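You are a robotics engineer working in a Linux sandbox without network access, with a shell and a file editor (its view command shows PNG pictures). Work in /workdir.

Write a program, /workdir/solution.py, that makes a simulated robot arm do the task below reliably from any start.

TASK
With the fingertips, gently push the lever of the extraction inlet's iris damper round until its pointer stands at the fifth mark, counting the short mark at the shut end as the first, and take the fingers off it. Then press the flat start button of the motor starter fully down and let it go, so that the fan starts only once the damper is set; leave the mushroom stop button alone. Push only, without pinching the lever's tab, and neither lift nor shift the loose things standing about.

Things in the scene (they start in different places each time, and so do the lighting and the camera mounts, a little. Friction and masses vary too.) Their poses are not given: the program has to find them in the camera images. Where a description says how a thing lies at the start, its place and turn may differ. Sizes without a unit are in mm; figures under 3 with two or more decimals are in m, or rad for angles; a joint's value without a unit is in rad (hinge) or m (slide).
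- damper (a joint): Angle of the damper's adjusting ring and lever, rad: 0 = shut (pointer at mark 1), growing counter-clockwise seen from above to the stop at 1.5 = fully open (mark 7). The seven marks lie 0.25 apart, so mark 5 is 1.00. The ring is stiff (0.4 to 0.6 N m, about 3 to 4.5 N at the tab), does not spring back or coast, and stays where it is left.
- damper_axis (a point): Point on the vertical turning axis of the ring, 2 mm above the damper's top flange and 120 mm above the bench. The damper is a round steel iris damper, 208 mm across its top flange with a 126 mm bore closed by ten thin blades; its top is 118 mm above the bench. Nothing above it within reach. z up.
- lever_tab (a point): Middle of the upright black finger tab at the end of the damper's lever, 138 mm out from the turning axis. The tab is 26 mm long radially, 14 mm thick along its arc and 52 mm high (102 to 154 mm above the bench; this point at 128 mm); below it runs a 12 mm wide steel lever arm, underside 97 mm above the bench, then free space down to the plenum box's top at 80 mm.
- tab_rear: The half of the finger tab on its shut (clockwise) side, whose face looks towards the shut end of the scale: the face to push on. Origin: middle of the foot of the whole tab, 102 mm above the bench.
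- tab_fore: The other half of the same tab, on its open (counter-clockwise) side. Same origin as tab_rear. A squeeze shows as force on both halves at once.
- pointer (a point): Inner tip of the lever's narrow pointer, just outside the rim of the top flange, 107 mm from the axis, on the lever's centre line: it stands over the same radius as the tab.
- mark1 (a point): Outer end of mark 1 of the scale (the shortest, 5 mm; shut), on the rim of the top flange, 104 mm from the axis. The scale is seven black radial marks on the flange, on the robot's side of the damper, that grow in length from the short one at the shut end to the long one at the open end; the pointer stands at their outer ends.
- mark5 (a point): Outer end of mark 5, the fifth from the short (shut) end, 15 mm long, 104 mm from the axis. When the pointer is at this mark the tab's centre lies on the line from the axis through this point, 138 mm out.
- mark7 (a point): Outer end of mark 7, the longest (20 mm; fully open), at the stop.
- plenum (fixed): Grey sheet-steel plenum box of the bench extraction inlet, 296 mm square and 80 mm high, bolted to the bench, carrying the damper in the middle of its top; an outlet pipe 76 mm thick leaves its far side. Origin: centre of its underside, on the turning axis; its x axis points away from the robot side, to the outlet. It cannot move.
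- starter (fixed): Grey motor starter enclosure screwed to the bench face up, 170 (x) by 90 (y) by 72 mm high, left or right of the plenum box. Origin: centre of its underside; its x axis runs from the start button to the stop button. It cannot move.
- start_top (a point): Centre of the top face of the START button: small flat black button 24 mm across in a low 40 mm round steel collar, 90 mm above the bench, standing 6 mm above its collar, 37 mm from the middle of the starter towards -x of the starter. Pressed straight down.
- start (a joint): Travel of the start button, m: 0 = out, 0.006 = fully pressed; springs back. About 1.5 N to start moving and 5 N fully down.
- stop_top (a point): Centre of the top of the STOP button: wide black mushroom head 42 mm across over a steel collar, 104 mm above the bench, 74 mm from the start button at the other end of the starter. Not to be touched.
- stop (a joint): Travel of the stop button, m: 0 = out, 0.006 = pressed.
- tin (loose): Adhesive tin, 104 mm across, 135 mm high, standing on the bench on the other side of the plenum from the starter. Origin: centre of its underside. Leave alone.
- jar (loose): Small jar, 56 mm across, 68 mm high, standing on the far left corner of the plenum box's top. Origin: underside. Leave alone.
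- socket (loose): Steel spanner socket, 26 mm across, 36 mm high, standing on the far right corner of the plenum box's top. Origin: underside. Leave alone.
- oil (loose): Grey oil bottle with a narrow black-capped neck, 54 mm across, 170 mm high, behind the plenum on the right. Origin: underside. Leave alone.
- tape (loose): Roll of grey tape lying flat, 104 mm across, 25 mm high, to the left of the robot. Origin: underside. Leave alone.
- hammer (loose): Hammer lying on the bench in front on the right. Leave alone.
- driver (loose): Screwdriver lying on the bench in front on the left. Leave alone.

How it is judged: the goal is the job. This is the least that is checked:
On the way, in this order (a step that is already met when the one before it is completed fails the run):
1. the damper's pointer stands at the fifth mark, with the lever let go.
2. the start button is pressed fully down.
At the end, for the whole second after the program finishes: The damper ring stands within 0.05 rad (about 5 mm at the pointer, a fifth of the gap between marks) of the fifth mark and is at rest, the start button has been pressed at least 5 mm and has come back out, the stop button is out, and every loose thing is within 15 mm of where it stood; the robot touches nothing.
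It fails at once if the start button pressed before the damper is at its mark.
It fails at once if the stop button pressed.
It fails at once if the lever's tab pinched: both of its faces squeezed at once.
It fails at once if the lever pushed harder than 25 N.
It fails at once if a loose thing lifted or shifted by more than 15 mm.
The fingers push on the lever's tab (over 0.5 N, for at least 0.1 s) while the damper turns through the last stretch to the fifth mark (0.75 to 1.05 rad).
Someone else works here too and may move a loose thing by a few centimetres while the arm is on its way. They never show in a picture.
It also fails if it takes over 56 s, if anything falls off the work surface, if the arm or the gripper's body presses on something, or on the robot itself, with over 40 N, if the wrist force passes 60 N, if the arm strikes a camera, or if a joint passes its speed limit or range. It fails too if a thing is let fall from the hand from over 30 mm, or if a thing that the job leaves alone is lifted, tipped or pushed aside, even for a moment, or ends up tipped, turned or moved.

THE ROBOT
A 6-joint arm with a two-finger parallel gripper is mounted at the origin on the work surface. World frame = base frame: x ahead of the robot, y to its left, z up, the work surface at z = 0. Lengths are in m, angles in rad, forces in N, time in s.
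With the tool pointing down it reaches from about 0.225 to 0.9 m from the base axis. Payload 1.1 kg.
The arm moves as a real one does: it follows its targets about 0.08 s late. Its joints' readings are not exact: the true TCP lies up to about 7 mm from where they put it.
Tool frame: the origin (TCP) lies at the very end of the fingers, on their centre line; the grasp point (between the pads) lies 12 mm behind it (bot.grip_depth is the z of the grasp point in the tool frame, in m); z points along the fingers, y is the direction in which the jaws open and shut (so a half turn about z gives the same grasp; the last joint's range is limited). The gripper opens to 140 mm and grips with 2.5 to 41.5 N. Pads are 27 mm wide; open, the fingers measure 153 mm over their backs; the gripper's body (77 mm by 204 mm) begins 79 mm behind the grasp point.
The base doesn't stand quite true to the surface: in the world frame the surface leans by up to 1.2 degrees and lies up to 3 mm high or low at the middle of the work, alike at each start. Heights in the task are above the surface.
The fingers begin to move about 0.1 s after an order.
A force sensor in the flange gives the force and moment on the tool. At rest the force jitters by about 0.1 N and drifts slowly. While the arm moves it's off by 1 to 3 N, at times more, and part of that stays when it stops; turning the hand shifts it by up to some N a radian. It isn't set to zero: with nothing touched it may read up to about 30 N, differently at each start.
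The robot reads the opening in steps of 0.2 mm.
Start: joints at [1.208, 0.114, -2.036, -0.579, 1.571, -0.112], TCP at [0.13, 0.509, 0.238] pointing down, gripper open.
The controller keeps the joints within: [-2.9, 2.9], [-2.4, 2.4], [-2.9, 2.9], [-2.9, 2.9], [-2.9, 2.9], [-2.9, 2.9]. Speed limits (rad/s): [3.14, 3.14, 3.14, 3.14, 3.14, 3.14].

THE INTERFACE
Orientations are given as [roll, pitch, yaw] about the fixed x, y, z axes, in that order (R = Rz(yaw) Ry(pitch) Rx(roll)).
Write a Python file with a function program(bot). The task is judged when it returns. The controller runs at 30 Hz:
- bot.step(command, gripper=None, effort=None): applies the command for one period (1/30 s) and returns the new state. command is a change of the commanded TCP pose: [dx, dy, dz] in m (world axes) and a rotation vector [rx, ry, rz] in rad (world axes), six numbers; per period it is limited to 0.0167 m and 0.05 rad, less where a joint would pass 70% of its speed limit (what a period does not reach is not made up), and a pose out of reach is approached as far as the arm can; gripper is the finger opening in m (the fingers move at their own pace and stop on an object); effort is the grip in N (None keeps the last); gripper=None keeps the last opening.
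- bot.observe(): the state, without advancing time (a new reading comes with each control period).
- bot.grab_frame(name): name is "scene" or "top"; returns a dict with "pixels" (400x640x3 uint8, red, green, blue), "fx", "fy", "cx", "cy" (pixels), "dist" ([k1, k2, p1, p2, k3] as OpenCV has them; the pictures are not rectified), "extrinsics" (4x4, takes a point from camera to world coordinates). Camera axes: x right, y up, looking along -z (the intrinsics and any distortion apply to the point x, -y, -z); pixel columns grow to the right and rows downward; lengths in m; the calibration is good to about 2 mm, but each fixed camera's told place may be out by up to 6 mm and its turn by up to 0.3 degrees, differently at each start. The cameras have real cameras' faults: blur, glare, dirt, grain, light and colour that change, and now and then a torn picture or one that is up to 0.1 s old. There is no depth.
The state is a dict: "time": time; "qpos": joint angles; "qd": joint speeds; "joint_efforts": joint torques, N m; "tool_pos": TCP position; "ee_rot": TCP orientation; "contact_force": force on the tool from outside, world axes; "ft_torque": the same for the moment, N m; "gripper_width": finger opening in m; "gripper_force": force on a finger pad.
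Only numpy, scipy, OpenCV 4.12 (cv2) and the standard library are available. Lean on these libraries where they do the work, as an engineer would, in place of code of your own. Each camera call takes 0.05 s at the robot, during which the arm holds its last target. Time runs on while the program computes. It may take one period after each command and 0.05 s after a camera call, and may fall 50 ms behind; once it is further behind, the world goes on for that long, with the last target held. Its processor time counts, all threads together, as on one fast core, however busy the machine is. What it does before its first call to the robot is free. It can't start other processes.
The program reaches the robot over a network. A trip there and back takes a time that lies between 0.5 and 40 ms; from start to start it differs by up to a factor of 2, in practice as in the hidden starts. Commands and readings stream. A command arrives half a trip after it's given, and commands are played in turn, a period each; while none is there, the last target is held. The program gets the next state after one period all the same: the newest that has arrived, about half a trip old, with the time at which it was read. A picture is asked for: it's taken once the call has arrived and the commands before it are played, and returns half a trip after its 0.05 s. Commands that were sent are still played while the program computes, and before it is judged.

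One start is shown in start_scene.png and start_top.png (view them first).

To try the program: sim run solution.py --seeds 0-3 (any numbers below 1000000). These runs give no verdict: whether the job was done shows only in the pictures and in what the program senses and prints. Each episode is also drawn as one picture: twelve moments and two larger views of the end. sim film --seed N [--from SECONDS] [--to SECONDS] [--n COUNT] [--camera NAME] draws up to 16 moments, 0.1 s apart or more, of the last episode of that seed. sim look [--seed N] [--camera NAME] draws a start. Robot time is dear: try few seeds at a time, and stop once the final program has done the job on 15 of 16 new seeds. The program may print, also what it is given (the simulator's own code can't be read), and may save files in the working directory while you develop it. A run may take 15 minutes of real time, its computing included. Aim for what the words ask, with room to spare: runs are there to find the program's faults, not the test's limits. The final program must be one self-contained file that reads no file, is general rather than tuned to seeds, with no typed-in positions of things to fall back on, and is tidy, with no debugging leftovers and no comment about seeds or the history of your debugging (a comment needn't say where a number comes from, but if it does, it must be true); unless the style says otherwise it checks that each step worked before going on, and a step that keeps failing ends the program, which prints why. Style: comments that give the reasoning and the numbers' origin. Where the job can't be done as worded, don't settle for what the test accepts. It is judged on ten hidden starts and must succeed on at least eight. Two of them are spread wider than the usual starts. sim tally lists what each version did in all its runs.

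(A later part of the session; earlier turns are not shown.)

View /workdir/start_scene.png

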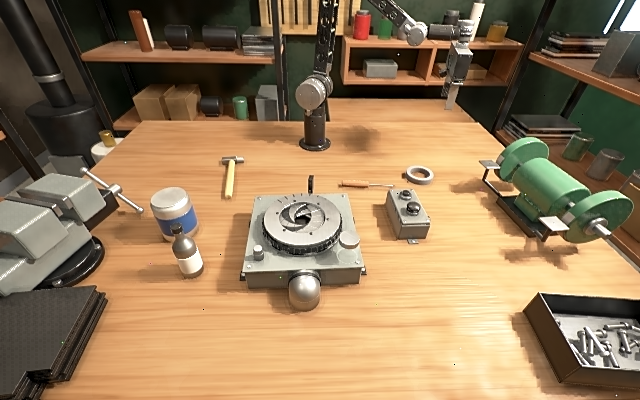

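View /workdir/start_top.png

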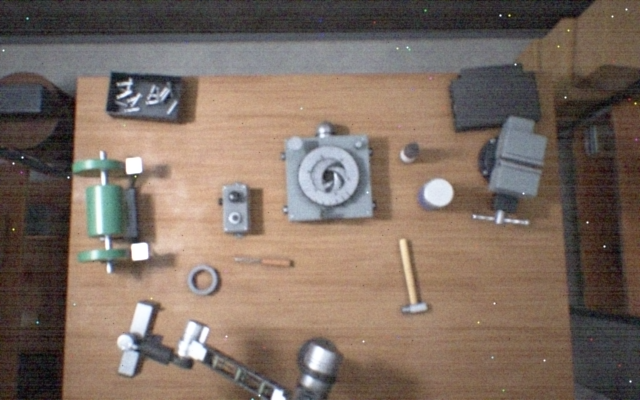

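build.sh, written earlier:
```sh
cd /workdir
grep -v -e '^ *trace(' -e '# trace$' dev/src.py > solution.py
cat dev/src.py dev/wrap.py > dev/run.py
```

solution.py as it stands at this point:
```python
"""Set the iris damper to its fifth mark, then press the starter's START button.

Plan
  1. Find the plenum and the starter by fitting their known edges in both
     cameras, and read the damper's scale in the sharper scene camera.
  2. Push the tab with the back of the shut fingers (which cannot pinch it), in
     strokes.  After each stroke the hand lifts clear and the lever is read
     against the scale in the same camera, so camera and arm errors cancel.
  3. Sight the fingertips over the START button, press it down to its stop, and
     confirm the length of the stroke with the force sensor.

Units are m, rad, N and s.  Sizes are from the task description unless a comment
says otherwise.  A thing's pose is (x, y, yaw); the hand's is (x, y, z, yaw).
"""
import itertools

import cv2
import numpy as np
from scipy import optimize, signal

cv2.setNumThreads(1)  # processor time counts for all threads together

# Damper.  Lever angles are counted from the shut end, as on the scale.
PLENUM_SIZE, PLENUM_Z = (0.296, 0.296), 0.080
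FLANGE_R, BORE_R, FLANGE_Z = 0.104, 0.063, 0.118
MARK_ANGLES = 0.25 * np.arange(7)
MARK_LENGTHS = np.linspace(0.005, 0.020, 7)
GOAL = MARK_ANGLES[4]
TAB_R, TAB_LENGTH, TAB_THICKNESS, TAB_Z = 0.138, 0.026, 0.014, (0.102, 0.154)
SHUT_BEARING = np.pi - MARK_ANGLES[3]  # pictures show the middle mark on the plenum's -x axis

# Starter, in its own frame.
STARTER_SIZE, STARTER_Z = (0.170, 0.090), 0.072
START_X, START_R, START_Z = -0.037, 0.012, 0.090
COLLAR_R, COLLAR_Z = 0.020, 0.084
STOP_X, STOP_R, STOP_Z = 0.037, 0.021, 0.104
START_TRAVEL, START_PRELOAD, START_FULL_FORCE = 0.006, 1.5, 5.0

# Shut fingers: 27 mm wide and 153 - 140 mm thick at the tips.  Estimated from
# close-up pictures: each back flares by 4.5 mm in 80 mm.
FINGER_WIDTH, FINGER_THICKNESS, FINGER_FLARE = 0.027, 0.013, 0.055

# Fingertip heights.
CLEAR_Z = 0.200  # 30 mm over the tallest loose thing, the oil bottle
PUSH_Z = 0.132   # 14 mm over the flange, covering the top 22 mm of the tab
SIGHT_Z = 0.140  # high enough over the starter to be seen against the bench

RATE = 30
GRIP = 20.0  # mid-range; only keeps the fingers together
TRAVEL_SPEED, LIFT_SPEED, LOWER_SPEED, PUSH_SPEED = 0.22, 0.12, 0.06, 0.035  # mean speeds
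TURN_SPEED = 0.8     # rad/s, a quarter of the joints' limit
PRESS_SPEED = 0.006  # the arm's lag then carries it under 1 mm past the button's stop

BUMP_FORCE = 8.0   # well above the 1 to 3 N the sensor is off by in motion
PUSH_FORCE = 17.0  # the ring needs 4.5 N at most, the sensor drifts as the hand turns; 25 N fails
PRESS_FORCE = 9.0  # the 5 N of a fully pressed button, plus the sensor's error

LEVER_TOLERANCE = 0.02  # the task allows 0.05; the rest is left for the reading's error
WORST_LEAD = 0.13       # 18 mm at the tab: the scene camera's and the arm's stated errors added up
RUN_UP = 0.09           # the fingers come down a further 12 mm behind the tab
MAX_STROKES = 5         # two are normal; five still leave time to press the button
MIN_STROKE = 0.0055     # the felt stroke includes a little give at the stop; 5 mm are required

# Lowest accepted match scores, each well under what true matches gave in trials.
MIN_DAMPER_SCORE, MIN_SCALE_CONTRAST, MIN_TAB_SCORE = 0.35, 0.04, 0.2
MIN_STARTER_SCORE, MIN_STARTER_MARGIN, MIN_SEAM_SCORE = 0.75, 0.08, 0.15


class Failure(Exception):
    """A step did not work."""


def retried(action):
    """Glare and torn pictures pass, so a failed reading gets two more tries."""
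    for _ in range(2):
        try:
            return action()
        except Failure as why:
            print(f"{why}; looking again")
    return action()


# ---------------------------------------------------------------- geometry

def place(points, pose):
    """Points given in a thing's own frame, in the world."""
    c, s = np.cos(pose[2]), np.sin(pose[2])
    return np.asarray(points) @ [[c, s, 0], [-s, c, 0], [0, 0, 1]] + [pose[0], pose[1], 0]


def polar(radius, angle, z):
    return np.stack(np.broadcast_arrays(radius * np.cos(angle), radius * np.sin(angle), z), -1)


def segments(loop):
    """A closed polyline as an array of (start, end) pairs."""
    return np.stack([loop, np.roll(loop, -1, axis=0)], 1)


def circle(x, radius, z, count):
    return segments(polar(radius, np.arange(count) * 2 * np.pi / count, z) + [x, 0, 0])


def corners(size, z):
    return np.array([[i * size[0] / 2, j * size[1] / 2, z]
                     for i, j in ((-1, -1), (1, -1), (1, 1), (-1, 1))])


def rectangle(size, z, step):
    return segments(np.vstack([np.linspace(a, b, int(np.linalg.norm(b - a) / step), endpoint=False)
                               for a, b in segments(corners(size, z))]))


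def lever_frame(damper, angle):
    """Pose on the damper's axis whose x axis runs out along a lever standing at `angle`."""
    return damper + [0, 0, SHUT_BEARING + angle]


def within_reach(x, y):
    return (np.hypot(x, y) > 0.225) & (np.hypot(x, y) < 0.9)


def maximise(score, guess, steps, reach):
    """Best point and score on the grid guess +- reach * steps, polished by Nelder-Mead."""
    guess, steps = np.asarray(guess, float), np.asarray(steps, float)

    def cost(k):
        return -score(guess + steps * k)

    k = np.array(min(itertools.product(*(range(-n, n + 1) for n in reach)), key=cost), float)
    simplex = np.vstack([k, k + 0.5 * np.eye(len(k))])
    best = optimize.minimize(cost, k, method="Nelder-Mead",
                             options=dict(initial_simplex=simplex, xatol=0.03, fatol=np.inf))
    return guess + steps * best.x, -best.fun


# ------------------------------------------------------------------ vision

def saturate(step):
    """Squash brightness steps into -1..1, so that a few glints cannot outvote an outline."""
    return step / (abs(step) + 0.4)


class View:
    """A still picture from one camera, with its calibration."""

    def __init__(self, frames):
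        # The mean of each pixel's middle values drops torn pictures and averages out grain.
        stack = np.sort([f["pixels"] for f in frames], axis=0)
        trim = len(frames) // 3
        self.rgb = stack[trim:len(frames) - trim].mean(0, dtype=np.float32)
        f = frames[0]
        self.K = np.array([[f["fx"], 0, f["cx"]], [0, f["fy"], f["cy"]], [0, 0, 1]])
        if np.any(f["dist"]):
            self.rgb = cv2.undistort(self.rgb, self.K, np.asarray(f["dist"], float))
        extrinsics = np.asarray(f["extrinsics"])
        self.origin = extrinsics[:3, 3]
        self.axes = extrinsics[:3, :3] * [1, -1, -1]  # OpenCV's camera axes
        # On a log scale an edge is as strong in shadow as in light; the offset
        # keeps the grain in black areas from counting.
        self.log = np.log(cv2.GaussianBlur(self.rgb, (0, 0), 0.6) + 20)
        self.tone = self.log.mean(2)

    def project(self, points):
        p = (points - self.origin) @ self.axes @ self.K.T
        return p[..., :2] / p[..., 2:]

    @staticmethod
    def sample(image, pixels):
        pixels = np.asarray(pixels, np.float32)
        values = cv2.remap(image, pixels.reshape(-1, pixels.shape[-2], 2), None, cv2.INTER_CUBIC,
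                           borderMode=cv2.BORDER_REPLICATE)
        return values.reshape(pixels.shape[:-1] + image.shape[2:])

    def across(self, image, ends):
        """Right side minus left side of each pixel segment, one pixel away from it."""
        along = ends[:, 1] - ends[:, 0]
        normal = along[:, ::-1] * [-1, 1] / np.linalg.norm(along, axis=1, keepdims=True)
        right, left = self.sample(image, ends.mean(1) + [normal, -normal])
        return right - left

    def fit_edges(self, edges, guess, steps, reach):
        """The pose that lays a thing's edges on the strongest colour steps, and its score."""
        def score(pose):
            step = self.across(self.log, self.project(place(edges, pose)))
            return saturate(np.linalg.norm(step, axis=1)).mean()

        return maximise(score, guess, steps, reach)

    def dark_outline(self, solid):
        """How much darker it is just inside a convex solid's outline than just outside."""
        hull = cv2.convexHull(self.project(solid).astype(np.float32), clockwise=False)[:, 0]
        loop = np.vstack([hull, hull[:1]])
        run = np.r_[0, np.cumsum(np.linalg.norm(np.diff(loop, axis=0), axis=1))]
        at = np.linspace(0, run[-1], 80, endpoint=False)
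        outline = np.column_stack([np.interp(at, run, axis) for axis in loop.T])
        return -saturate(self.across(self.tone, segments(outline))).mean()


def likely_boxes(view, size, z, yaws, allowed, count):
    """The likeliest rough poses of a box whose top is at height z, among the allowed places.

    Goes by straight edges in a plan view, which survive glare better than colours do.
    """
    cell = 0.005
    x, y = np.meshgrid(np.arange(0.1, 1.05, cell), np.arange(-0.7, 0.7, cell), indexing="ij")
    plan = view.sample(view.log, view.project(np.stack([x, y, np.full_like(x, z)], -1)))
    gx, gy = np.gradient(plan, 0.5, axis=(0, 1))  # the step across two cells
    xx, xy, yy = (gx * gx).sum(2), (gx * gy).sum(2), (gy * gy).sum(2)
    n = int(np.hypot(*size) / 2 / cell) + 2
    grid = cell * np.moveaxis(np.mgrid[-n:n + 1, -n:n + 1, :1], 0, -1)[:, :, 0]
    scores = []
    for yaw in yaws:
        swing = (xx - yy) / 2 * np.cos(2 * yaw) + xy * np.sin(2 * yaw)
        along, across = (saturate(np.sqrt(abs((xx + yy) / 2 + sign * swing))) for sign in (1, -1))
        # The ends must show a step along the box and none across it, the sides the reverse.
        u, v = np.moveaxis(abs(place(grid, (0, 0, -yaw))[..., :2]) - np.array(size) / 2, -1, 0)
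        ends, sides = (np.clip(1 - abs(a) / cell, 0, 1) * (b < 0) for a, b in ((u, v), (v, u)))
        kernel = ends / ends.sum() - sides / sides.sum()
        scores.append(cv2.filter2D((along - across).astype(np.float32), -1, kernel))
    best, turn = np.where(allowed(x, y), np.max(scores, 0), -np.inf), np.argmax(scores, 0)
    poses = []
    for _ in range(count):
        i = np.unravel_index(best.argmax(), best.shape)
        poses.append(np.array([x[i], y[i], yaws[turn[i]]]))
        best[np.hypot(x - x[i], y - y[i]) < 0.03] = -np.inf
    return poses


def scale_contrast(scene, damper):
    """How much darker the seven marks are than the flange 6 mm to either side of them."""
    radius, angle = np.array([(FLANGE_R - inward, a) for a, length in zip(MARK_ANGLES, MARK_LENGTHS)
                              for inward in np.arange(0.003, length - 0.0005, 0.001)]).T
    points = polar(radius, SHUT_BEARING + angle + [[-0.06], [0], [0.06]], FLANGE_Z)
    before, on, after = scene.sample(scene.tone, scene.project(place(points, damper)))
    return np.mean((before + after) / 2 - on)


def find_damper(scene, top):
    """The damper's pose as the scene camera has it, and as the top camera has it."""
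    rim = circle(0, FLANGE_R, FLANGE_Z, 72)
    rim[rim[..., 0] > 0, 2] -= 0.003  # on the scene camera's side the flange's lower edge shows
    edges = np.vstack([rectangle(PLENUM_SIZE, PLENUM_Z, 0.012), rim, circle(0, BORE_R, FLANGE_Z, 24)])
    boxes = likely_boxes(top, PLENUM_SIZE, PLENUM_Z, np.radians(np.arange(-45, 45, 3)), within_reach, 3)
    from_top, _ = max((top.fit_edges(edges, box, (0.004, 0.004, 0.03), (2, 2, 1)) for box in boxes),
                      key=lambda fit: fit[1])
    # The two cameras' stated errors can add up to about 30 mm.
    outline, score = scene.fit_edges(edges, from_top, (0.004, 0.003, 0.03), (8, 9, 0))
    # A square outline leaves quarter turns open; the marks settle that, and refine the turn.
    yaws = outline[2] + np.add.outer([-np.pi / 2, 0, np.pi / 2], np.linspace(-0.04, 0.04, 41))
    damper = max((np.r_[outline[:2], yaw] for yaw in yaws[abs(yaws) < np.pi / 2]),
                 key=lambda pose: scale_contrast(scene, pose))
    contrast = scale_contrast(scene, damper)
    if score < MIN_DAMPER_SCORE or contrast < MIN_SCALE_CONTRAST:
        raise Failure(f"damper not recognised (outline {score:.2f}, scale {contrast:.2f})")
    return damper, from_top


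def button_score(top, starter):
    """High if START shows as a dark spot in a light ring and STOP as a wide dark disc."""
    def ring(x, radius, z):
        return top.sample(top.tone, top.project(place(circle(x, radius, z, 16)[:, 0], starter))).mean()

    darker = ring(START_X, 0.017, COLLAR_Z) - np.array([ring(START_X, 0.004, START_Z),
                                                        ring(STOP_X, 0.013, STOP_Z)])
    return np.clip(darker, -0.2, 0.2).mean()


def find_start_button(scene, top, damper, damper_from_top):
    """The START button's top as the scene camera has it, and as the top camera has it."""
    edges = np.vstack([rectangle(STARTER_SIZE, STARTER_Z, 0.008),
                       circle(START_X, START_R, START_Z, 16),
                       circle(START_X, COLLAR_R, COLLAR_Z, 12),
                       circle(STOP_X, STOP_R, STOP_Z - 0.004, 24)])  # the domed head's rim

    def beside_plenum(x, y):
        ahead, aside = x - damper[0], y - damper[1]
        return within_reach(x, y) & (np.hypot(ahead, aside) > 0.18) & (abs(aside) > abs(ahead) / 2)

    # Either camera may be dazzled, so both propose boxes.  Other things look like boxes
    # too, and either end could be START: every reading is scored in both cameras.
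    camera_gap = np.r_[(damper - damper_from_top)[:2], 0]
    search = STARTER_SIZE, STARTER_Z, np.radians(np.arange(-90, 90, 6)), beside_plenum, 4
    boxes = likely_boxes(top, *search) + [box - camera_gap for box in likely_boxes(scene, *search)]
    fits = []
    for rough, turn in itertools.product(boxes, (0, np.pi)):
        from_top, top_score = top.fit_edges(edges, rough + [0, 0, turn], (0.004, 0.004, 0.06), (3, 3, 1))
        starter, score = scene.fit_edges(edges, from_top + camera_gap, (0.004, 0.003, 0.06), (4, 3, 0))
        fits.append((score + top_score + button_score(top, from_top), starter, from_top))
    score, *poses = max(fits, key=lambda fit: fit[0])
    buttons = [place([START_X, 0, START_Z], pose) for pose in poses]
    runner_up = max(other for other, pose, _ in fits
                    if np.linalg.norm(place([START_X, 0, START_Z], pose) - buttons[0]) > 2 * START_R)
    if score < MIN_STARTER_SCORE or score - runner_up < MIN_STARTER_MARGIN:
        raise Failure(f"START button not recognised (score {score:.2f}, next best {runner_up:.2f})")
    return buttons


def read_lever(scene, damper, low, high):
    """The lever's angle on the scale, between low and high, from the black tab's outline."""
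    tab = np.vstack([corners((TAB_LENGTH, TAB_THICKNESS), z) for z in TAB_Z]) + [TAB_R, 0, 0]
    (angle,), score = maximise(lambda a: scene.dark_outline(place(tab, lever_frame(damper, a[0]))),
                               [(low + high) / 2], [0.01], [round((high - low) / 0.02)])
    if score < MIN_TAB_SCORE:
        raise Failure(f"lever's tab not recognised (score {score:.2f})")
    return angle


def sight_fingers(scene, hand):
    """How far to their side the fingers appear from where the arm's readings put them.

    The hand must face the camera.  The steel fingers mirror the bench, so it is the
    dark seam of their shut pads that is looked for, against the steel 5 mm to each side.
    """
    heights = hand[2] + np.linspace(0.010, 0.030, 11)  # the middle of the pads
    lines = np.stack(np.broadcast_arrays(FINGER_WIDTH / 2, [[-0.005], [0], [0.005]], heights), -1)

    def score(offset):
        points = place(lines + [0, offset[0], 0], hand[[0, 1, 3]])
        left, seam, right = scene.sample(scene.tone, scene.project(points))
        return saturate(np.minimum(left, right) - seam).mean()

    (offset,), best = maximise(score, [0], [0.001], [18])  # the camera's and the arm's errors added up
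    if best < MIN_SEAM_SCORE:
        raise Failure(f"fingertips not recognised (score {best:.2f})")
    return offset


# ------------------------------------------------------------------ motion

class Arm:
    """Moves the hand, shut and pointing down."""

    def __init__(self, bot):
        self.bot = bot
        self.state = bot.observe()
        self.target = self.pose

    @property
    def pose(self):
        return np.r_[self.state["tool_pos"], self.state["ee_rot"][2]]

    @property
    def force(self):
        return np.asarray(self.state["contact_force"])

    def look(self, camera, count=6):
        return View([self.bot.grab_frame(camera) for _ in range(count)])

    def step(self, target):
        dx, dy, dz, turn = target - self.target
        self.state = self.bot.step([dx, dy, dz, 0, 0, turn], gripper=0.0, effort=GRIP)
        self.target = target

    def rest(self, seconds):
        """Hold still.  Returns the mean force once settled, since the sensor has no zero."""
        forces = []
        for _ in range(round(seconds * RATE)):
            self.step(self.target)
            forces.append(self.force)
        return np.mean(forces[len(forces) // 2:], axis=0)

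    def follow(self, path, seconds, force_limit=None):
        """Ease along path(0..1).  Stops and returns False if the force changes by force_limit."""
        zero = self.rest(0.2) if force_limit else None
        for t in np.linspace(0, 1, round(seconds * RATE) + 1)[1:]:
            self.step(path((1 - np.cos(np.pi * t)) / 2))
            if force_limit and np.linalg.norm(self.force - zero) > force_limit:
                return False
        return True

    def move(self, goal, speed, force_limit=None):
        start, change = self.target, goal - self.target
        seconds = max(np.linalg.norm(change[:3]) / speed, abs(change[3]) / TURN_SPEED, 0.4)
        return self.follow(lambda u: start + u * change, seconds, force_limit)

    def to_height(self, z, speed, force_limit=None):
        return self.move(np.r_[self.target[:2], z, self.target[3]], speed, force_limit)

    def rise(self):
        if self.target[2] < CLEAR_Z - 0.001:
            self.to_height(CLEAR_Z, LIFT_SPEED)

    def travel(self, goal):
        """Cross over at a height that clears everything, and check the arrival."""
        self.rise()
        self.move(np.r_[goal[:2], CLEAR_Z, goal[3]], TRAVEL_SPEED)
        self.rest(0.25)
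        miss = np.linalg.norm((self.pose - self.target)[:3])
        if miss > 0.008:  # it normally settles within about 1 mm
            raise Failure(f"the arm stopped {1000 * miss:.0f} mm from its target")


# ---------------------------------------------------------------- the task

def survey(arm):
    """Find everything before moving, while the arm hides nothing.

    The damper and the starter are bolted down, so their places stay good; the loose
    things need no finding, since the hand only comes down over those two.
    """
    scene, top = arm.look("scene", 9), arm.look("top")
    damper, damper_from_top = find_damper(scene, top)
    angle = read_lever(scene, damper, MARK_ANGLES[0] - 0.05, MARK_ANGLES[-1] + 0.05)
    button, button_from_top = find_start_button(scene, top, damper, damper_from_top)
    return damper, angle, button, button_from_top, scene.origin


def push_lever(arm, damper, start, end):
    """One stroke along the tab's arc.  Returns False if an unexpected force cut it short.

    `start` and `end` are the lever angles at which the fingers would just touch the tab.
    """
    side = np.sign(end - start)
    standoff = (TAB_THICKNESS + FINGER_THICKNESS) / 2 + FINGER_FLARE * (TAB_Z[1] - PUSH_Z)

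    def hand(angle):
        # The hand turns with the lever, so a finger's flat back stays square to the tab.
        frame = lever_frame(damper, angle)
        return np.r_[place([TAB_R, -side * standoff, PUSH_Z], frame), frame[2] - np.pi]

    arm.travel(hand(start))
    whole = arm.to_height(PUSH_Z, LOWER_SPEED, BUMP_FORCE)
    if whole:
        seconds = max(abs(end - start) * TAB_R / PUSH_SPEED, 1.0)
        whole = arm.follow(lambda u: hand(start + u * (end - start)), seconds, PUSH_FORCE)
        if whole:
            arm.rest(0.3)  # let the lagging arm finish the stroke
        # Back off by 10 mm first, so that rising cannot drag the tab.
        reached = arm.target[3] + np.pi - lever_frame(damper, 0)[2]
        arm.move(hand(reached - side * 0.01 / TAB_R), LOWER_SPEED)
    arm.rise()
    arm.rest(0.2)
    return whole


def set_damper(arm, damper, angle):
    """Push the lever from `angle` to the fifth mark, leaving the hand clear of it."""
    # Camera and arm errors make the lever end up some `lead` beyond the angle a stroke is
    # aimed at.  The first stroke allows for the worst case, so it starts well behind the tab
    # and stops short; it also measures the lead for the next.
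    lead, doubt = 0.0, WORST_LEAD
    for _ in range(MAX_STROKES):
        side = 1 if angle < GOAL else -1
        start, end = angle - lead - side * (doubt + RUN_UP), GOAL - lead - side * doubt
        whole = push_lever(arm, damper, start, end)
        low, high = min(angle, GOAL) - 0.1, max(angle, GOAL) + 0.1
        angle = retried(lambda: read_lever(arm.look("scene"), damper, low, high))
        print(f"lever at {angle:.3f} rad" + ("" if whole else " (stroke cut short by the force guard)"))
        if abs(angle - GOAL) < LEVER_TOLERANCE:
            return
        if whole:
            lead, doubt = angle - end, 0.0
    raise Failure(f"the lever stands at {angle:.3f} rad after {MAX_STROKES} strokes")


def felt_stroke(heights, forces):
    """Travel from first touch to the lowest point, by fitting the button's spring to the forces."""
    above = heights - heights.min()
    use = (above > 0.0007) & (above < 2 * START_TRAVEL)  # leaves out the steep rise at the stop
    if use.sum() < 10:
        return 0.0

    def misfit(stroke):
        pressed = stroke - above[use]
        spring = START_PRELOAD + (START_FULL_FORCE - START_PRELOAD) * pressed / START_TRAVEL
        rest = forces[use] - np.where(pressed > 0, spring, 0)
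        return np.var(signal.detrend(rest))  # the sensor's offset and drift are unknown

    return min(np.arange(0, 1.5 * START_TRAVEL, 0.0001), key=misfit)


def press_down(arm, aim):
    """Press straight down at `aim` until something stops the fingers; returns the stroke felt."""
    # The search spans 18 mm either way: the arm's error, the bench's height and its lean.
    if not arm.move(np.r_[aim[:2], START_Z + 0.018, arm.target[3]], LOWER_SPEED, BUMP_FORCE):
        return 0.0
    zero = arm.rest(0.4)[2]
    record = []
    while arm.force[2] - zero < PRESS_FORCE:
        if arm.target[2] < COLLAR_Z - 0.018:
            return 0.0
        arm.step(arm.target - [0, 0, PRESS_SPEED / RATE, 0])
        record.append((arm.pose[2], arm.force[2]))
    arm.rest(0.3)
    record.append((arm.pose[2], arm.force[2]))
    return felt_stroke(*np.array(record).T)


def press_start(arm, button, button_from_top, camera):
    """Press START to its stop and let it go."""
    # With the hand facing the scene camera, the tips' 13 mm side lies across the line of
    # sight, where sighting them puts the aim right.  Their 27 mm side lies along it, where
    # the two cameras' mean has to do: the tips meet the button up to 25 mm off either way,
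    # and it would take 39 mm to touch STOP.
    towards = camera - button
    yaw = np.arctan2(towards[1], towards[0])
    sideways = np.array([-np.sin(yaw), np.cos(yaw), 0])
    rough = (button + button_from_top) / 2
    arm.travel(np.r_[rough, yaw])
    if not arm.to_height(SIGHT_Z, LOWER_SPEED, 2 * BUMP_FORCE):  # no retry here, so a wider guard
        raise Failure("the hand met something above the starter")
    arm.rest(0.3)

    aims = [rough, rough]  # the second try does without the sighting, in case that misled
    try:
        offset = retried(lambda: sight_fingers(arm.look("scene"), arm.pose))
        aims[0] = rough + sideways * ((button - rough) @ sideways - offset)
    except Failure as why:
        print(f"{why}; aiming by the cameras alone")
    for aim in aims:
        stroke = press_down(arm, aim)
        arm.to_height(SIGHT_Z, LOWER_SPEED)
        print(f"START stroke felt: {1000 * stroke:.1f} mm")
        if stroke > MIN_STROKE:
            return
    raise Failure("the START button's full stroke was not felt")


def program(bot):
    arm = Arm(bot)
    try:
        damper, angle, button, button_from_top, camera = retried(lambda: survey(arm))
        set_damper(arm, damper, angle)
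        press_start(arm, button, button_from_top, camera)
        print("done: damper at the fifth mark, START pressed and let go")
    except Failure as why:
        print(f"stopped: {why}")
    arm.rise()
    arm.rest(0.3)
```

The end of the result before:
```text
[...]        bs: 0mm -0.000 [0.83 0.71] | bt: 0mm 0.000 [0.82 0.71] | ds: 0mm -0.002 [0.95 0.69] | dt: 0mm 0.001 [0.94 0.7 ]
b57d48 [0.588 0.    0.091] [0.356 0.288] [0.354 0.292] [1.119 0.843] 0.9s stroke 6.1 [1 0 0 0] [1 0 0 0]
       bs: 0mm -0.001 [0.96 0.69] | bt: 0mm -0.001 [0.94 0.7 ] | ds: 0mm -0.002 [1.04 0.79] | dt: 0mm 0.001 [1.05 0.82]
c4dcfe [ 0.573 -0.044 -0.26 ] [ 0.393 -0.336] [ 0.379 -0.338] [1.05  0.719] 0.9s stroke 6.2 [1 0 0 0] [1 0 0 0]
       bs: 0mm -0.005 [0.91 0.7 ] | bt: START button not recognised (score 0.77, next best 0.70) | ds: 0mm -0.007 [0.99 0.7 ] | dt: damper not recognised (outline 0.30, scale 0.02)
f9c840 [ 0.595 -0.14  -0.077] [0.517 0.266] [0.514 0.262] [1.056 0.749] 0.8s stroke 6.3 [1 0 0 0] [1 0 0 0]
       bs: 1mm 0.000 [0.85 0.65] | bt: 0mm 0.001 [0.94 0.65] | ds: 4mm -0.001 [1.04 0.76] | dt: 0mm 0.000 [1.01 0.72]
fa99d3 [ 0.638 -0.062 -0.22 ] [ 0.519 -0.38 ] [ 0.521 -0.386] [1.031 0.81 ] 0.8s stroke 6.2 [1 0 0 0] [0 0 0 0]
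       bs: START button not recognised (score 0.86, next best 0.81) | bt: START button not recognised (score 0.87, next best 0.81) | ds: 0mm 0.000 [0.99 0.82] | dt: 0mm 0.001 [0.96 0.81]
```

```bash
cd /workdir; python3 - <<'E'
s=open('dev/src.py').read()
def r(a,b):
    global s
    assert s.count(a)==1,a
    s=s.replace(a,b)
def between(a,b,new):
    global s
    i=s.index(a);j=s.index(b,i);s=s[:i]+new+s[j:]
between('    boxes = likely_boxes(top, PLENUM_SIZE','    # A square outline','''    # Either camera may be dazzled, so each in turn proposes boxes for the other to confirm.
    fits = []
    for first, second in ((top, scene), (scene, top)):
        for box in likely_boxes(first, PLENUM_SIZE, PLENUM_Z, np.radians(np.arange(-45, 45, 3)), within_reach, 3):
            fit = {first: first.fit_edges(edges, box, (0.004, 0.004, 0.03), (2, 2, 1))}
            # The two cameras' stated errors can add up to about 30 mm.
            fit[second] = second.fit_edges(edges, fit[first][0], (0.004, 0.003, 0.03), (7, 9, 0))
            fits.append((*fit[scene], *fit[top]))
    outline, score, from_top, _ = max(fits, key=lambda fit: fit[1] + fit[3])
''')
r('''        ahead, aside = x - damper[0], y - damper[1]
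        return within_reach(x, y) & (np.hypot(ahead, aside) > 0.18) & (abs(aside) > abs(ahead) / 2)
''','''        offset = np.stack([x - damper[0], y - damper[1], np.zeros_like(x)], -1)
        clear = abs(place(offset, (0, 0, -damper[2]))).max(-1) > (PLENUM_SIZE[1] + STARTER_SIZE[1]) / 2
        return within_reach(x, y) & clear & (abs(offset[..., 1]) > abs(offset[..., 0]))
''')
r('scores=[score, runner_up]','scores=[score, runner_up], decoy=[f[1] for f in fits if f[0] == runner_up][0]')
r('MIN_TAB_SCORE = 0.35,','MIN_TAB_SCORE = 0.25,')
open('dev/src.py','w').write(s)
E
sh dev/build.sh; sed -i "s/np.int8(rank(T.*$/T_['starter']['decoy'])/" dev/v8.py; python3 dev/v8.py
```

```text
1185d1 [ 0.593 -0.037 -0.247] [ 0.431 -0.345] [ 0.422 -0.352] [1.108 0.7  ] 1.1s stroke 6.3 [ 0.476 -0.353  2.659]
       bs: 2mm 0.003 [0.93 0.77] | bt: 3mm 0.004 [0.89 0.7 ] | ds: 2mm 0.003 [1.05 0.76] | dt: 2mm 0.001 [1.07 0.77]
14e8bb [0.579 0.016 0.035] [0.544 0.315] [0.529 0.318] [1.075 0.808] 1.1s stroke 6.2 [0.602 0.62  3.185]
       bs: 0mm -0.003 [0.8  0.62] | bt: 0mm 0.000 [0.82 0.68] | ds: damper not recognised (outline 0.25, scale 0.01) | dt: 1mm 0.001 [0.93 0.78]
346bf0 [ 0.548 -0.066  0.023] [ 0.512 -0.406] [ 0.518 -0.403] [1.059 0.664] 1.2s stroke 6.4 [ 0.559 -0.387  3.513]
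       bs: 2mm 0.002 [0.89 0.66] | bt: 2mm 0.000 [0.8  0.58] | ds: 0mm 0.005 [1.02 0.65] | dt: 2mm 0.002 [0.99 0.61]
7ca08b [ 0.588 -0.101  0.119] [0.466 0.316] [0.477 0.315] [1.058 0.8  ] 1.2s stroke 0.0 [0.516 0.31  3.409]
       bs: 0mm 0.000 [0.85 0.62] | bt: START button not recognised (score 0.67, next best 0.63) | ds: 0mm 0.002 [1.03 0.77] | dt: 3mm 0.000 [1.   0.68]
8cd68b [0.672 0.141 0.184] [ 0.539 -0.307] [ 0.524 -0.291] [1.026 0.693] 1.2s stroke 6.3 [0.579 0.64  3.279]
       bs: 0mm -0.000 [0.9 0.7] | bt: 0mm 0.001 [0.83 0.69] | ds: 0mm -0.002 [1.01 0.73] | dt: 0mm 0.000 [0.99 0.71]
8e1503 [ 0.665 -0.032 -0.507] [ 0.435 -0.34 ] [ 0.437 -0.33 ] [1.035 0.68 ] 1.2s stroke 6.2 [ 0.482 -0.352  2.646]
       bs: 0mm -0.002 [0.86 0.72] | bt: 0mm 0.000 [0.92 0.61] | ds: 0mm 0.003 [0.98 0.72] | dt: 0mm 0.000 [0.99 0.65]
967765 [ 0.683  0.121 -0.361] [ 0.484 -0.276] [ 0.489 -0.28 ] [0.971 0.708] 1.5s stroke 0.0 [0.343 0.696 0.09 ]
       bs: 0mm -0.000 [0.83 0.71] | bt: 0mm 0.000 [0.82 0.71] | ds: 0mm -0.002 [0.95 0.69] | dt: 0mm 0.001 [0.94 0.7 ]
b57d48 [0.588 0.    0.091] [0.356 0.288] [0.354 0.292] [1.119 0.842] 1.3s stroke 6.1 [0.392 0.288 3.121]
       bs: 1mm -0.001 [0.96 0.69] | bt: 0mm 0.000 [0.94 0.76] | ds: 0mm -0.001 [1.04 0.79] | dt: 0mm 0.000 [1.05 0.82]
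c4dcfe [ 0.572 -0.044 -0.257] [ 0.393 -0.336] [ 0.379 -0.338] [1.05  0.711] 1.4s stroke 6.2 [ 0.439 -0.329  3.235]
       bs: 0mm -0.002 [0.91 0.7 ] | bt: START button not recognised (score 0.78, next best 0.70) | ds: 0mm -0.002 [0.99 0.7 ] | dt: 0mm 0.000 [0.99 0.7 ]
f9c840 [ 0.595 -0.139 -0.077] [0.517 0.266] [0.514 0.262] [1.056 0.752] 1.5s stroke 6.3 [0.553 0.264 3.033]
       bs: 2mm -0.002 [0.85 0.65] | bt: 0mm -0.003 [0.94 0.65] | ds: 4mm -0.002 [1.04 0.75] | dt: 0mm -0.002 [1.01 0.73]
fa99d3 [ 0.639 -0.062 -0.218] [ 0.52  -0.381] [ 0.521 -0.386] [1.031 0.808] 1.4s stroke 6.2 [0.569 0.656 3.314]
       bs: START button not recognised (score 0.86, next best 0.81) | bt: START button not recognised (score 0.87, next best 0.81) | ds: 0mm -0.003 [0.99 0.81] | dt: 0mm 0.000 [0.96 0.81]
```

```bash
cd /workdir; python3 - <<'E'
s=open('dev/src.py').read()
def r(a,b):
    global s
    assert s.count(a)==1,a
    s=s.replace(a,b)
r('''def within_reach(x, y):
    return (np.hypot(x, y) > 0.225) & (np.hypot(x, y) < 0.9)
''','''def work_area(x, y):
    """Within reach, and between the vice and the grinder (about 0.6 m to either side in the pictures)."""
    return (np.hypot(x, y) > 0.225) & (np.hypot(x, y) < 0.9) & (abs(y) < 0.56)
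''')
s=s.replace('within_reach','work_area')
r('= 0.75, 0.08, 0.15','= 0.7, 0.06, 0.12')
r('''    runner_up = max(other for other, pose, _ in fits
                    if np.linalg.norm(place([START_X, 0, START_Z], pose) - buttons[0]) > 2 * START_R)
''','''    runner_up = max(other for other, pose, _ in fits  # the best reading that puts START elsewhere
                    if np.linalg.norm(place([START_X, 0, START_Z], pose) - buttons[0]) > 2 * START_R)
''')
r('''        self.rgb = stack[trim''','''        rgb = stack[trim''')
r('self.rgb = cv2.undistort(self.rgb,','rgb = cv2.undistort(rgb,')
r('''cv2.GaussianBlur(self.rgb, (0, 0), 0.6) + 20)
''','''cv2.GaussianBlur(rgb, (0, 0), 0.6) + 20)
        self.rgb = rgb  # trace
''')
r('each well under what true matches gave in trials','set below what true matches gave in trial pictures')
open('dev/src.py','w').write(s)
E
sh dev/build.sh; python3 dev/v8.py | cut -c1-170; sed -n '175,330p' solution.py; awk 'length>112' solution.py
```

```text
1185d1 [ 0.593 -0.037 -0.247] [ 0.431 -0.345] [ 0.422 -0.352] [1.108 0.7  ] 1.4s stroke 6.3 [ 0.476 -0.353  2.659]
       bs: 2mm 0.003 [0.93 0.59] | bt: 3mm 0.004 [0.89 0.61] | ds: 2mm 0.003 [1.05 0.64] | dt: 2mm 0.001 [1.07 0.66]
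14e8bb [0.579 0.016 0.035] [0.544 0.315] [0.529 0.318] [1.075 0.723] 1.2s stroke 6.2 [0.59  0.311 2.898]
       bs: 0mm -0.003 [0.8  0.49] | bt: 0mm 0.000 [0.82 0.62] | ds: damper not recognised (outline 0.25, scale 0.01) | dt: 1mm 0.001 [0.93 0.65]
346bf0 [ 0.548 -0.066  0.023] [ 0.512 -0.406] [ 0.518 -0.403] [1.059 0.664] 1.3s stroke 6.4 [ 0.559 -0.387  3.513]
       bs: 2mm 0.002 [0.89 0.57] | bt: 2mm 0.000 [0.8  0.58] | ds: 0mm 0.005 [1.02 0.62] | dt: 2mm 0.002 [0.99 0.61]
7ca08b [ 0.588 -0.101  0.119] [0.466 0.316] [0.477 0.315] [1.058 0.8  ] 1.2s stroke 0.0 [0.516 0.31  3.409]
       bs: 0mm 0.000 [0.85 0.62] | bt: START button not recognised (score 0.67, next best 0.58) | ds: 0mm 0.002 [1.03 0.77] | dt: 3mm 0.000 [1.   0.65]
8cd68b [0.672 0.141 0.184] [ 0.539 -0.307] [ 0.524 -0.291] [1.026 0.68 ] 1.3s stroke 6.3 [ 0.59  -0.31   3.152]
       bs: 0mm -0.000 [0.9 0.6] | bt: 0mm 0.001 [0.83 0.56] | ds: 0mm -0.002 [1.01 0.67] | dt: 0mm 0.000 [0.99 0.65]
8e1503 [ 0.665 -0.032 -0.507] [ 0.435 -0.34 ] [ 0.437 -0.33 ] [1.035 0.68 ] 1.2s stroke 6.2 [ 0.482 -0.352  2.646]
       bs: 0mm -0.002 [0.86 0.48] | bt: 0mm 0.000 [0.92 0.58] | ds: 0mm 0.003 [0.98 0.63] | dt: 0mm 0.000 [0.99 0.65]
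967765 [ 0.683  0.121 -0.361] [ 0.484 -0.276] [ 0.489 -0.28 ] [0.971 0.65 ] 1.2s stroke 0.0 [ 0.529 -0.275  3.081]
       bs: 0mm -0.000 [0.83 0.62] | bt: 0mm 0.000 [0.82 0.62] | ds: 0mm -0.002 [0.95 0.63] | dt: 0mm 0.001 [0.94 0.64]
b57d48 [0.588 0.    0.091] [0.356 0.288] [0.354 0.292] [1.119 0.842] 1.2s stroke 6.1 [0.392 0.288 3.121]
       bs: 1mm -0.001 [0.96 0.69] | bt: 0mm 0.000 [0.94 0.65] | ds: 0mm -0.001 [1.04 0.77] | dt: 0mm 0.000 [1.05 0.82]
c4dcfe [ 0.572 -0.044 -0.257] [ 0.393 -0.336] [ 0.379 -0.338] [1.05  0.729] 1.3s stroke 6.2 [ 0.438 -0.334  3.319]
       bs: 0mm -0.002 [0.91 0.58] | bt: 1mm 0.000 [0.78 0.58] | ds: 0mm -0.002 [0.99 0.65] | dt: 0mm 0.000 [0.99 0.75]
f9c840 [ 0.595 -0.139 -0.077] [0.517 0.266] [0.514 0.262] [1.056 0.752] 1.2s stroke 6.3 [0.553 0.264 3.033]
       bs: 2mm -0.002 [0.85 0.72] | bt: 0mm -0.003 [0.94 0.63] | ds: 4mm -0.002 [1.04 0.73] | dt: 0mm -0.002 [1.01 0.73]
fa99d3 [ 0.639 -0.062 -0.218] [ 0.52  -0.381] [ 0.521 -0.386] [1.031 0.646] 1.4s stroke 6.2 [ 0.568 -0.393  2.882]
       bs: 1mm -0.003 [0.86 0.57] | bt: 0mm -0.001 [0.87 0.59] | ds: 0mm -0.003 [0.99 0.61] | dt: 0mm 0.000 [0.96 0.61]

    def across(self, image, ends):
        """Right side minus left side of each pixel segment, one pixel away from it."""
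        along = ends[:, 1] - ends[:, 0]
        normal = along[:, ::-1] * [-1, 1] / np.linalg.norm(along, axis=1, keepdims=True)
        right, left = self.sample(image, ends.mean(1) + [normal, -normal])
        return right - left

    def fit_edges(self, edges, guess, steps, reach):
        """The pose that lays a thing's edges on the strongest colour steps, and its score."""
        def score(pose):
            step = self.across(self.log, self.project(place(edges, pose)))
            return saturate(np.linalg.norm(step, axis=1)).mean()

        return maximise(score, guess, steps, reach)

    def dark_outline(self, solid):
        """How much darker it is just inside a convex solid's outline than just outside."""
        hull = cv2.convexHull(self.project(solid).astype(np.float32), clockwise=False)[:, 0]
        loop = np.vstack([hull, hull[:1]])
        run = np.r_[0, np.cumsum(np.linalg.norm(np.diff(loop, axis=0), axis=1))]
        at = np.linspace(0, run[-1], 80, endpoint=False)
        outline = np.column_stack([np.interp(at, run, axis) for axis in loop.T])
        return -saturate(self.across(self.tone, segments(outline))).mean()


def likely_boxes(view, size, z, yaws, allowed, count):
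    """The likeliest rough poses of a box whose top is at height z, among the allowed places.

    Goes by straight edges in a plan view, which survive glare better than colours do.
    """
    cell = 0.005
    x, y = np.meshgrid(np.arange(0.1, 1.05, cell), np.arange(-0.7, 0.7, cell), indexing="ij")
    plan = view.sample(view.log, view.project(np.stack([x, y, np.full_like(x, z)], -1)))
    gx, gy = np.gradient(plan, 0.5, axis=(0, 1))  # the step across two cells
    xx, xy, yy = (gx * gx).sum(2), (gx * gy).sum(2), (gy * gy).sum(2)
    n = int(np.hypot(*size) / 2 / cell) + 2
    grid = cell * np.moveaxis(np.mgrid[-n:n + 1, -n:n + 1, :1], 0, -1)[:, :, 0]
    scores = []
    for yaw in yaws:
        swing = (xx - yy) / 2 * np.cos(2 * yaw) + xy * np.sin(2 * yaw)
        along, across = (saturate(np.sqrt(abs((xx + yy) / 2 + sign * swing))) for sign in (1, -1))
        # The ends must show a step along the box and none across it, the sides the reverse.
        u, v = np.moveaxis(abs(place(grid, (0, 0, -yaw))[..., :2]) - np.array(size) / 2, -1, 0)
        ends, sides = (np.clip(1 - abs(a) / cell, 0, 1) * (b < 0) for a, b in ((u, v), (v, u)))
        kernel = ends / ends.sum() - sides / sides.sum()
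        scores.append(cv2.filter2D((along - across).astype(np.float32), -1, kernel))
    best, turn = np.where(allowed(x, y), np.max(scores, 0), -np.inf), np.argmax(scores, 0)
    poses = []
    for _ in range(count):
        i = np.unravel_index(best.argmax(), best.shape)
        poses.append(np.array([x[i], y[i], yaws[turn[i]]]))
        best[np.hypot(x - x[i], y - y[i]) < 0.03] = -np.inf
    return poses


def scale_contrast(scene, damper):
    """How much darker the seven marks are than the flange 6 mm to either side of them."""
    radius, angle = np.array([(FLANGE_R - inward, a) for a, length in zip(MARK_ANGLES, MARK_LENGTHS)
                              for inward in np.arange(0.003, length - 0.0005, 0.001)]).T
    points = polar(radius, SHUT_BEARING + angle + [[-0.06], [0], [0.06]], FLANGE_Z)
    before, on, after = scene.sample(scene.tone, scene.project(place(points, damper)))
    return np.mean((before + after) / 2 - on)


def find_damper(scene, top):
    """The damper's pose as the scene camera has it, and as the top camera has it."""
    rim = circle(0, FLANGE_R, FLANGE_Z, 72)
    rim[rim[..., 0] > 0, 2] -= 0.003  # on the scene camera's side the flange's lower edge shows
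    edges = np.vstack([rectangle(PLENUM_SIZE, PLENUM_Z, 0.012), rim, circle(0, BORE_R, FLANGE_Z, 24)])
    # Either camera may be dazzled, so each in turn proposes boxes for the other to confirm.
    fits = []
    for first, second in ((top, scene), (scene, top)):
        for box in likely_boxes(first, PLENUM_SIZE, PLENUM_Z, np.radians(np.arange(-45, 45, 3)), work_area, 3):
            fit = {first: first.fit_edges(edges, box, (0.004, 0.004, 0.03), (2, 2, 1))}
            # The two cameras' stated errors can add up to about 30 mm.
            fit[second] = second.fit_edges(edges, fit[first][0], (0.004, 0.003, 0.03), (7, 9, 0))
            fits.append((*fit[scene], *fit[top]))
    outline, score, from_top, _ = max(fits, key=lambda fit: fit[1] + fit[3])
    # A square outline leaves quarter turns open; the marks settle that, and refine the turn.
    yaws = outline[2] + np.add.outer([-np.pi / 2, 0, np.pi / 2], np.linspace(-0.04, 0.04, 41))
    damper = max((np.r_[outline[:2], yaw] for yaw in yaws[abs(yaws) < np.pi / 2]),
                 key=lambda pose: scale_contrast(scene, pose))
    contrast = scale_contrast(scene, damper)
    if score < MIN_DAMPER_SCORE or contrast < MIN_SCALE_CONTRAST:
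        raise Failure(f"damper not recognised (outline {score:.2f}, scale {contrast:.2f})")
    return damper, from_top


def button_score(top, starter):
    """High if START shows as a dark spot in a light ring and STOP as a wide dark disc."""
    def ring(x, radius, z):
        return top.sample(top.tone, top.project(place(circle(x, radius, z, 16)[:, 0], starter))).mean()

    darker = ring(START_X, 0.017, COLLAR_Z) - np.array([ring(START_X, 0.004, START_Z),
                                                        ring(STOP_X, 0.013, STOP_Z)])
    return np.clip(darker, -0.2, 0.2).mean()


def find_start_button(scene, top, damper, damper_from_top):
    """The START button's top as the scene camera has it, and as the top camera has it."""
    edges = np.vstack([rectangle(STARTER_SIZE, STARTER_Z, 0.008),
                       circle(START_X, START_R, START_Z, 16),
                       circle(START_X, COLLAR_R, COLLAR_Z, 12),
                       circle(STOP_X, STOP_R, STOP_Z - 0.004, 24)])  # the domed head's rim

    def beside_plenum(x, y):
        offset = np.stack([x - damper[0], y - damper[1], np.zeros_like(x)], -1)
        clear = abs(place(offset, (0, 0, -damper[2]))).max(-1) > (PLENUM_SIZE[1] + STARTER_SIZE[1]) / 2
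        return work_area(x, y) & clear & (abs(offset[..., 1]) > abs(offset[..., 0]))

    # Either camera may be dazzled, so both propose boxes.  Other things look like boxes
    # too, and either end could be START: every reading is scored in both cameras.
    camera_gap = np.r_[(damper - damper_from_top)[:2], 0]
    search = STARTER_SIZE, STARTER_Z, np.radians(np.arange(-90, 90, 6)), beside_plenum, 4
    boxes = likely_boxes(top, *search) + [box - camera_gap for box in likely_boxes(scene, *search)]
    fits = []
    for rough, turn in itertools.product(boxes, (0, np.pi)):
        from_top, top_score = top.fit_edges(edges, rough + [0, 0, turn], (0.004, 0.004, 0.06), (3, 3, 1))
        starter, score = scene.fit_edges(edges, from_top + camera_gap, (0.004, 0.003, 0.06), (4, 3, 0))
        fits.append((score + top_score + button_score(top, from_top), starter, from_top))
    score, *poses = max(fits, key=lambda fit: fit[0])
    buttons = [place([START_X, 0, START_Z], pose) for pose in poses]
    runner_up = max(other for other, pose, _ in fits  # the best reading that puts START elsewhere
                    if np.linalg.norm(place([START_X, 0, START_Z], pose) - buttons[0]) > 2 * START_R)
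    if score < MIN_STARTER_SCORE or score - runner_up < MIN_STARTER_MARGIN:
        raise Failure(f"START button not recognised (score {score:.2f}, next best {runner_up:.2f})")
    return buttons


def read_lever(scene, damper, low, high):
    """The lever's angle on the scale, between low and high, from the black tab's outline."""
    tab = np.vstack([corners((TAB_LENGTH, TAB_THICKNESS), z) for z in TAB_Z]) + [TAB_R, 0, 0]
    (angle,), score = maximise(lambda a: scene.dark_outline(place(tab, lever_frame(damper, a[0]))),
                               [(low + high) / 2], [0.01], [round((high - low) / 0.02)])
    if score < MIN_TAB_SCORE:
        raise Failure(f"lever's tab not recognised (score {score:.2f})")
    return angle


def sight_fingers(scene, hand):
    """How far to their side the fingers appear from where the arm's readings put them.

    The hand must face the camera.  The steel fingers mirror the bench, so it is the
    dark seam of their shut pads that is looked for, against the steel 5 mm to each side.
    """
    heights = hand[2] + np.linspace(0.010, 0.030, 11)  # the middle of the pads
    lines = np.stack(np.broadcast_arrays(FINGER_WIDTH / 2, [[-0.005], [0], [0.005]], heights), -1)

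    def score(offset):
        points = place(lines + [0, offset[0], 0], hand[[0, 1, 3]])
        left, seam, right = scene.sample(scene.tone, scene.project(points))
        return saturate(np.minimum(left, right) - seam).mean()

    (offset,), best = maximise(score, [0], [0.001], [18])  # the camera's and the arm's errors added up
    if best < MIN_SEAM_SCORE:
```

```bash
cd /workdir; sed -i 's/(abs(offset\[..., 1\]) > abs(offset\[..., 0\]))/(abs(offset[..., 1]) > abs(offset[..., 0]) \/ 2)/' dev/src.py; sh dev/build.sh; grep -n 'offset\[\.\.\.' solution.py; grep -c trace solution.py; sim run solution.py --seeds 100-107
```

```text
284:        return work_area(x, y) & clear & (abs(offset[..., 1]) > abs(offset[..., 0]) / 2)
0
seed 100: ran (28.93 s, 1.06 s of it while the program computed)
  peaks (forces smoothed over 0.04 s; joint_speed as a share of its limit): {'wrist_N': 13.2, 'joint_speed': 0.45}
  printed:
    lever at 0.850 rad
    lever at 1.001 rad
    START stroke felt: 5.9 mm
    done: damper at the fifth mark, START pressed and let go
seed 101: ran (28.62 s, 0.78 s of it while the program computed)
  peaks (forces smoothed over 0.04 s; joint_speed as a share of its limit): {'wrist_N': 14.06, 'joint_speed': 0.39}
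  printed:
    lever at 0.852 rad
    lever at 1.017 rad
    START stroke felt: 6.1 mm
    done: damper at the fifth mark, START pressed and let go
seed 102: ran (30.62 s, 0.83 s of it while the program computed)
  peaks (forces smoothed over 0.04 s; joint_speed as a share of its limit): {'wrist_N': 13.91, 'joint_speed': 0.37}
  printed:
    lever at 0.892 rad
    lever at 0.998 rad
    START stroke felt: 6.2 mm
    done: damper at the fifth mark, START pressed and let go
seed 103: ran (29.71 s, 1.1 s of it while the program computed)
  peaks (forces smoothed over 0.04 s; joint_speed as a share of its limit): {'wrist_N': 15.95, 'joint_speed': 0.5}
  printed:
    lever at 0.918 rad
    lever at 1.013 rad
    START stroke felt: 6.1 mm
    done: damper at the fifth mark, START pressed and let go
seed 104: ran (28.61 s, 1.42 s of it while the program computed)
  peaks (forces smoothed over 0.04 s; joint_speed as a share of its limit): {'wrist_N': 12.63, 'joint_speed': 0.42}
  printed:
    lever at 0.861 rad
    lever at 1.009 rad
    START stroke felt: 6.2 mm
    done: damper at the fifth mark, START pressed and let go
seed 105: ran (29.34 s, 1.31 s of it while the program computed)
  peaks (forces smoothed over 0.04 s; joint_speed as a share of its limit): {'wrist_N': 14.53, 'joint_speed': 0.3}
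  printed:
    lever at 0.881 rad
    lever at 0.999 rad
    START stroke felt: 5.8 mm
    done: damper at the fifth mark, START pressed and let go
seed 106: ran (30.62 s, 1.21 s of it while the program computed)
  peaks (forces smoothed over 0.04 s; joint_speed as a share of its limit): {'wrist_N': 13.33, 'joint_speed': 0.42}
  printed:
    lever at 0.882 rad
    lever at 1.013 rad
    START stroke felt: 6.2 mm
    done: damper at the fifth mark, START pressed and let go
seed 107: ran (29.74 s, 1.31 s of it while the program computed)
  peaks (forces smoothed over 0.04 s; joint_speed as a share of its limit): {'wrist_N': 15.08, 'joint_speed': 0.28}
  printed:
    lever at 0.890 rad
    lever at 1.015 rad
    START stroke felt: 6.2 mm
    done: damper at the fifth mark, START pressed and let go
seed 100 drawn, picture: /workdir/pics/film_29_100.png
seed 101 drawn, picture: /workdir/pics/film_29_101.png
seed 102 drawn, picture: /workdir/pics/film_29_102.png
seed 103 drawn, picture: /workdir/pics/film_29_103.png
seed 104 drawn, picture: /workdir/pics/film_29_104.png
seed 105 drawn, picture: /workdir/pics/film_29_105.png
seed 106 drawn, picture: /workdir/pics/film_29_106.png
seed 107 drawn, picture: /workdir/pics/film_29_107.png
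8 run
```

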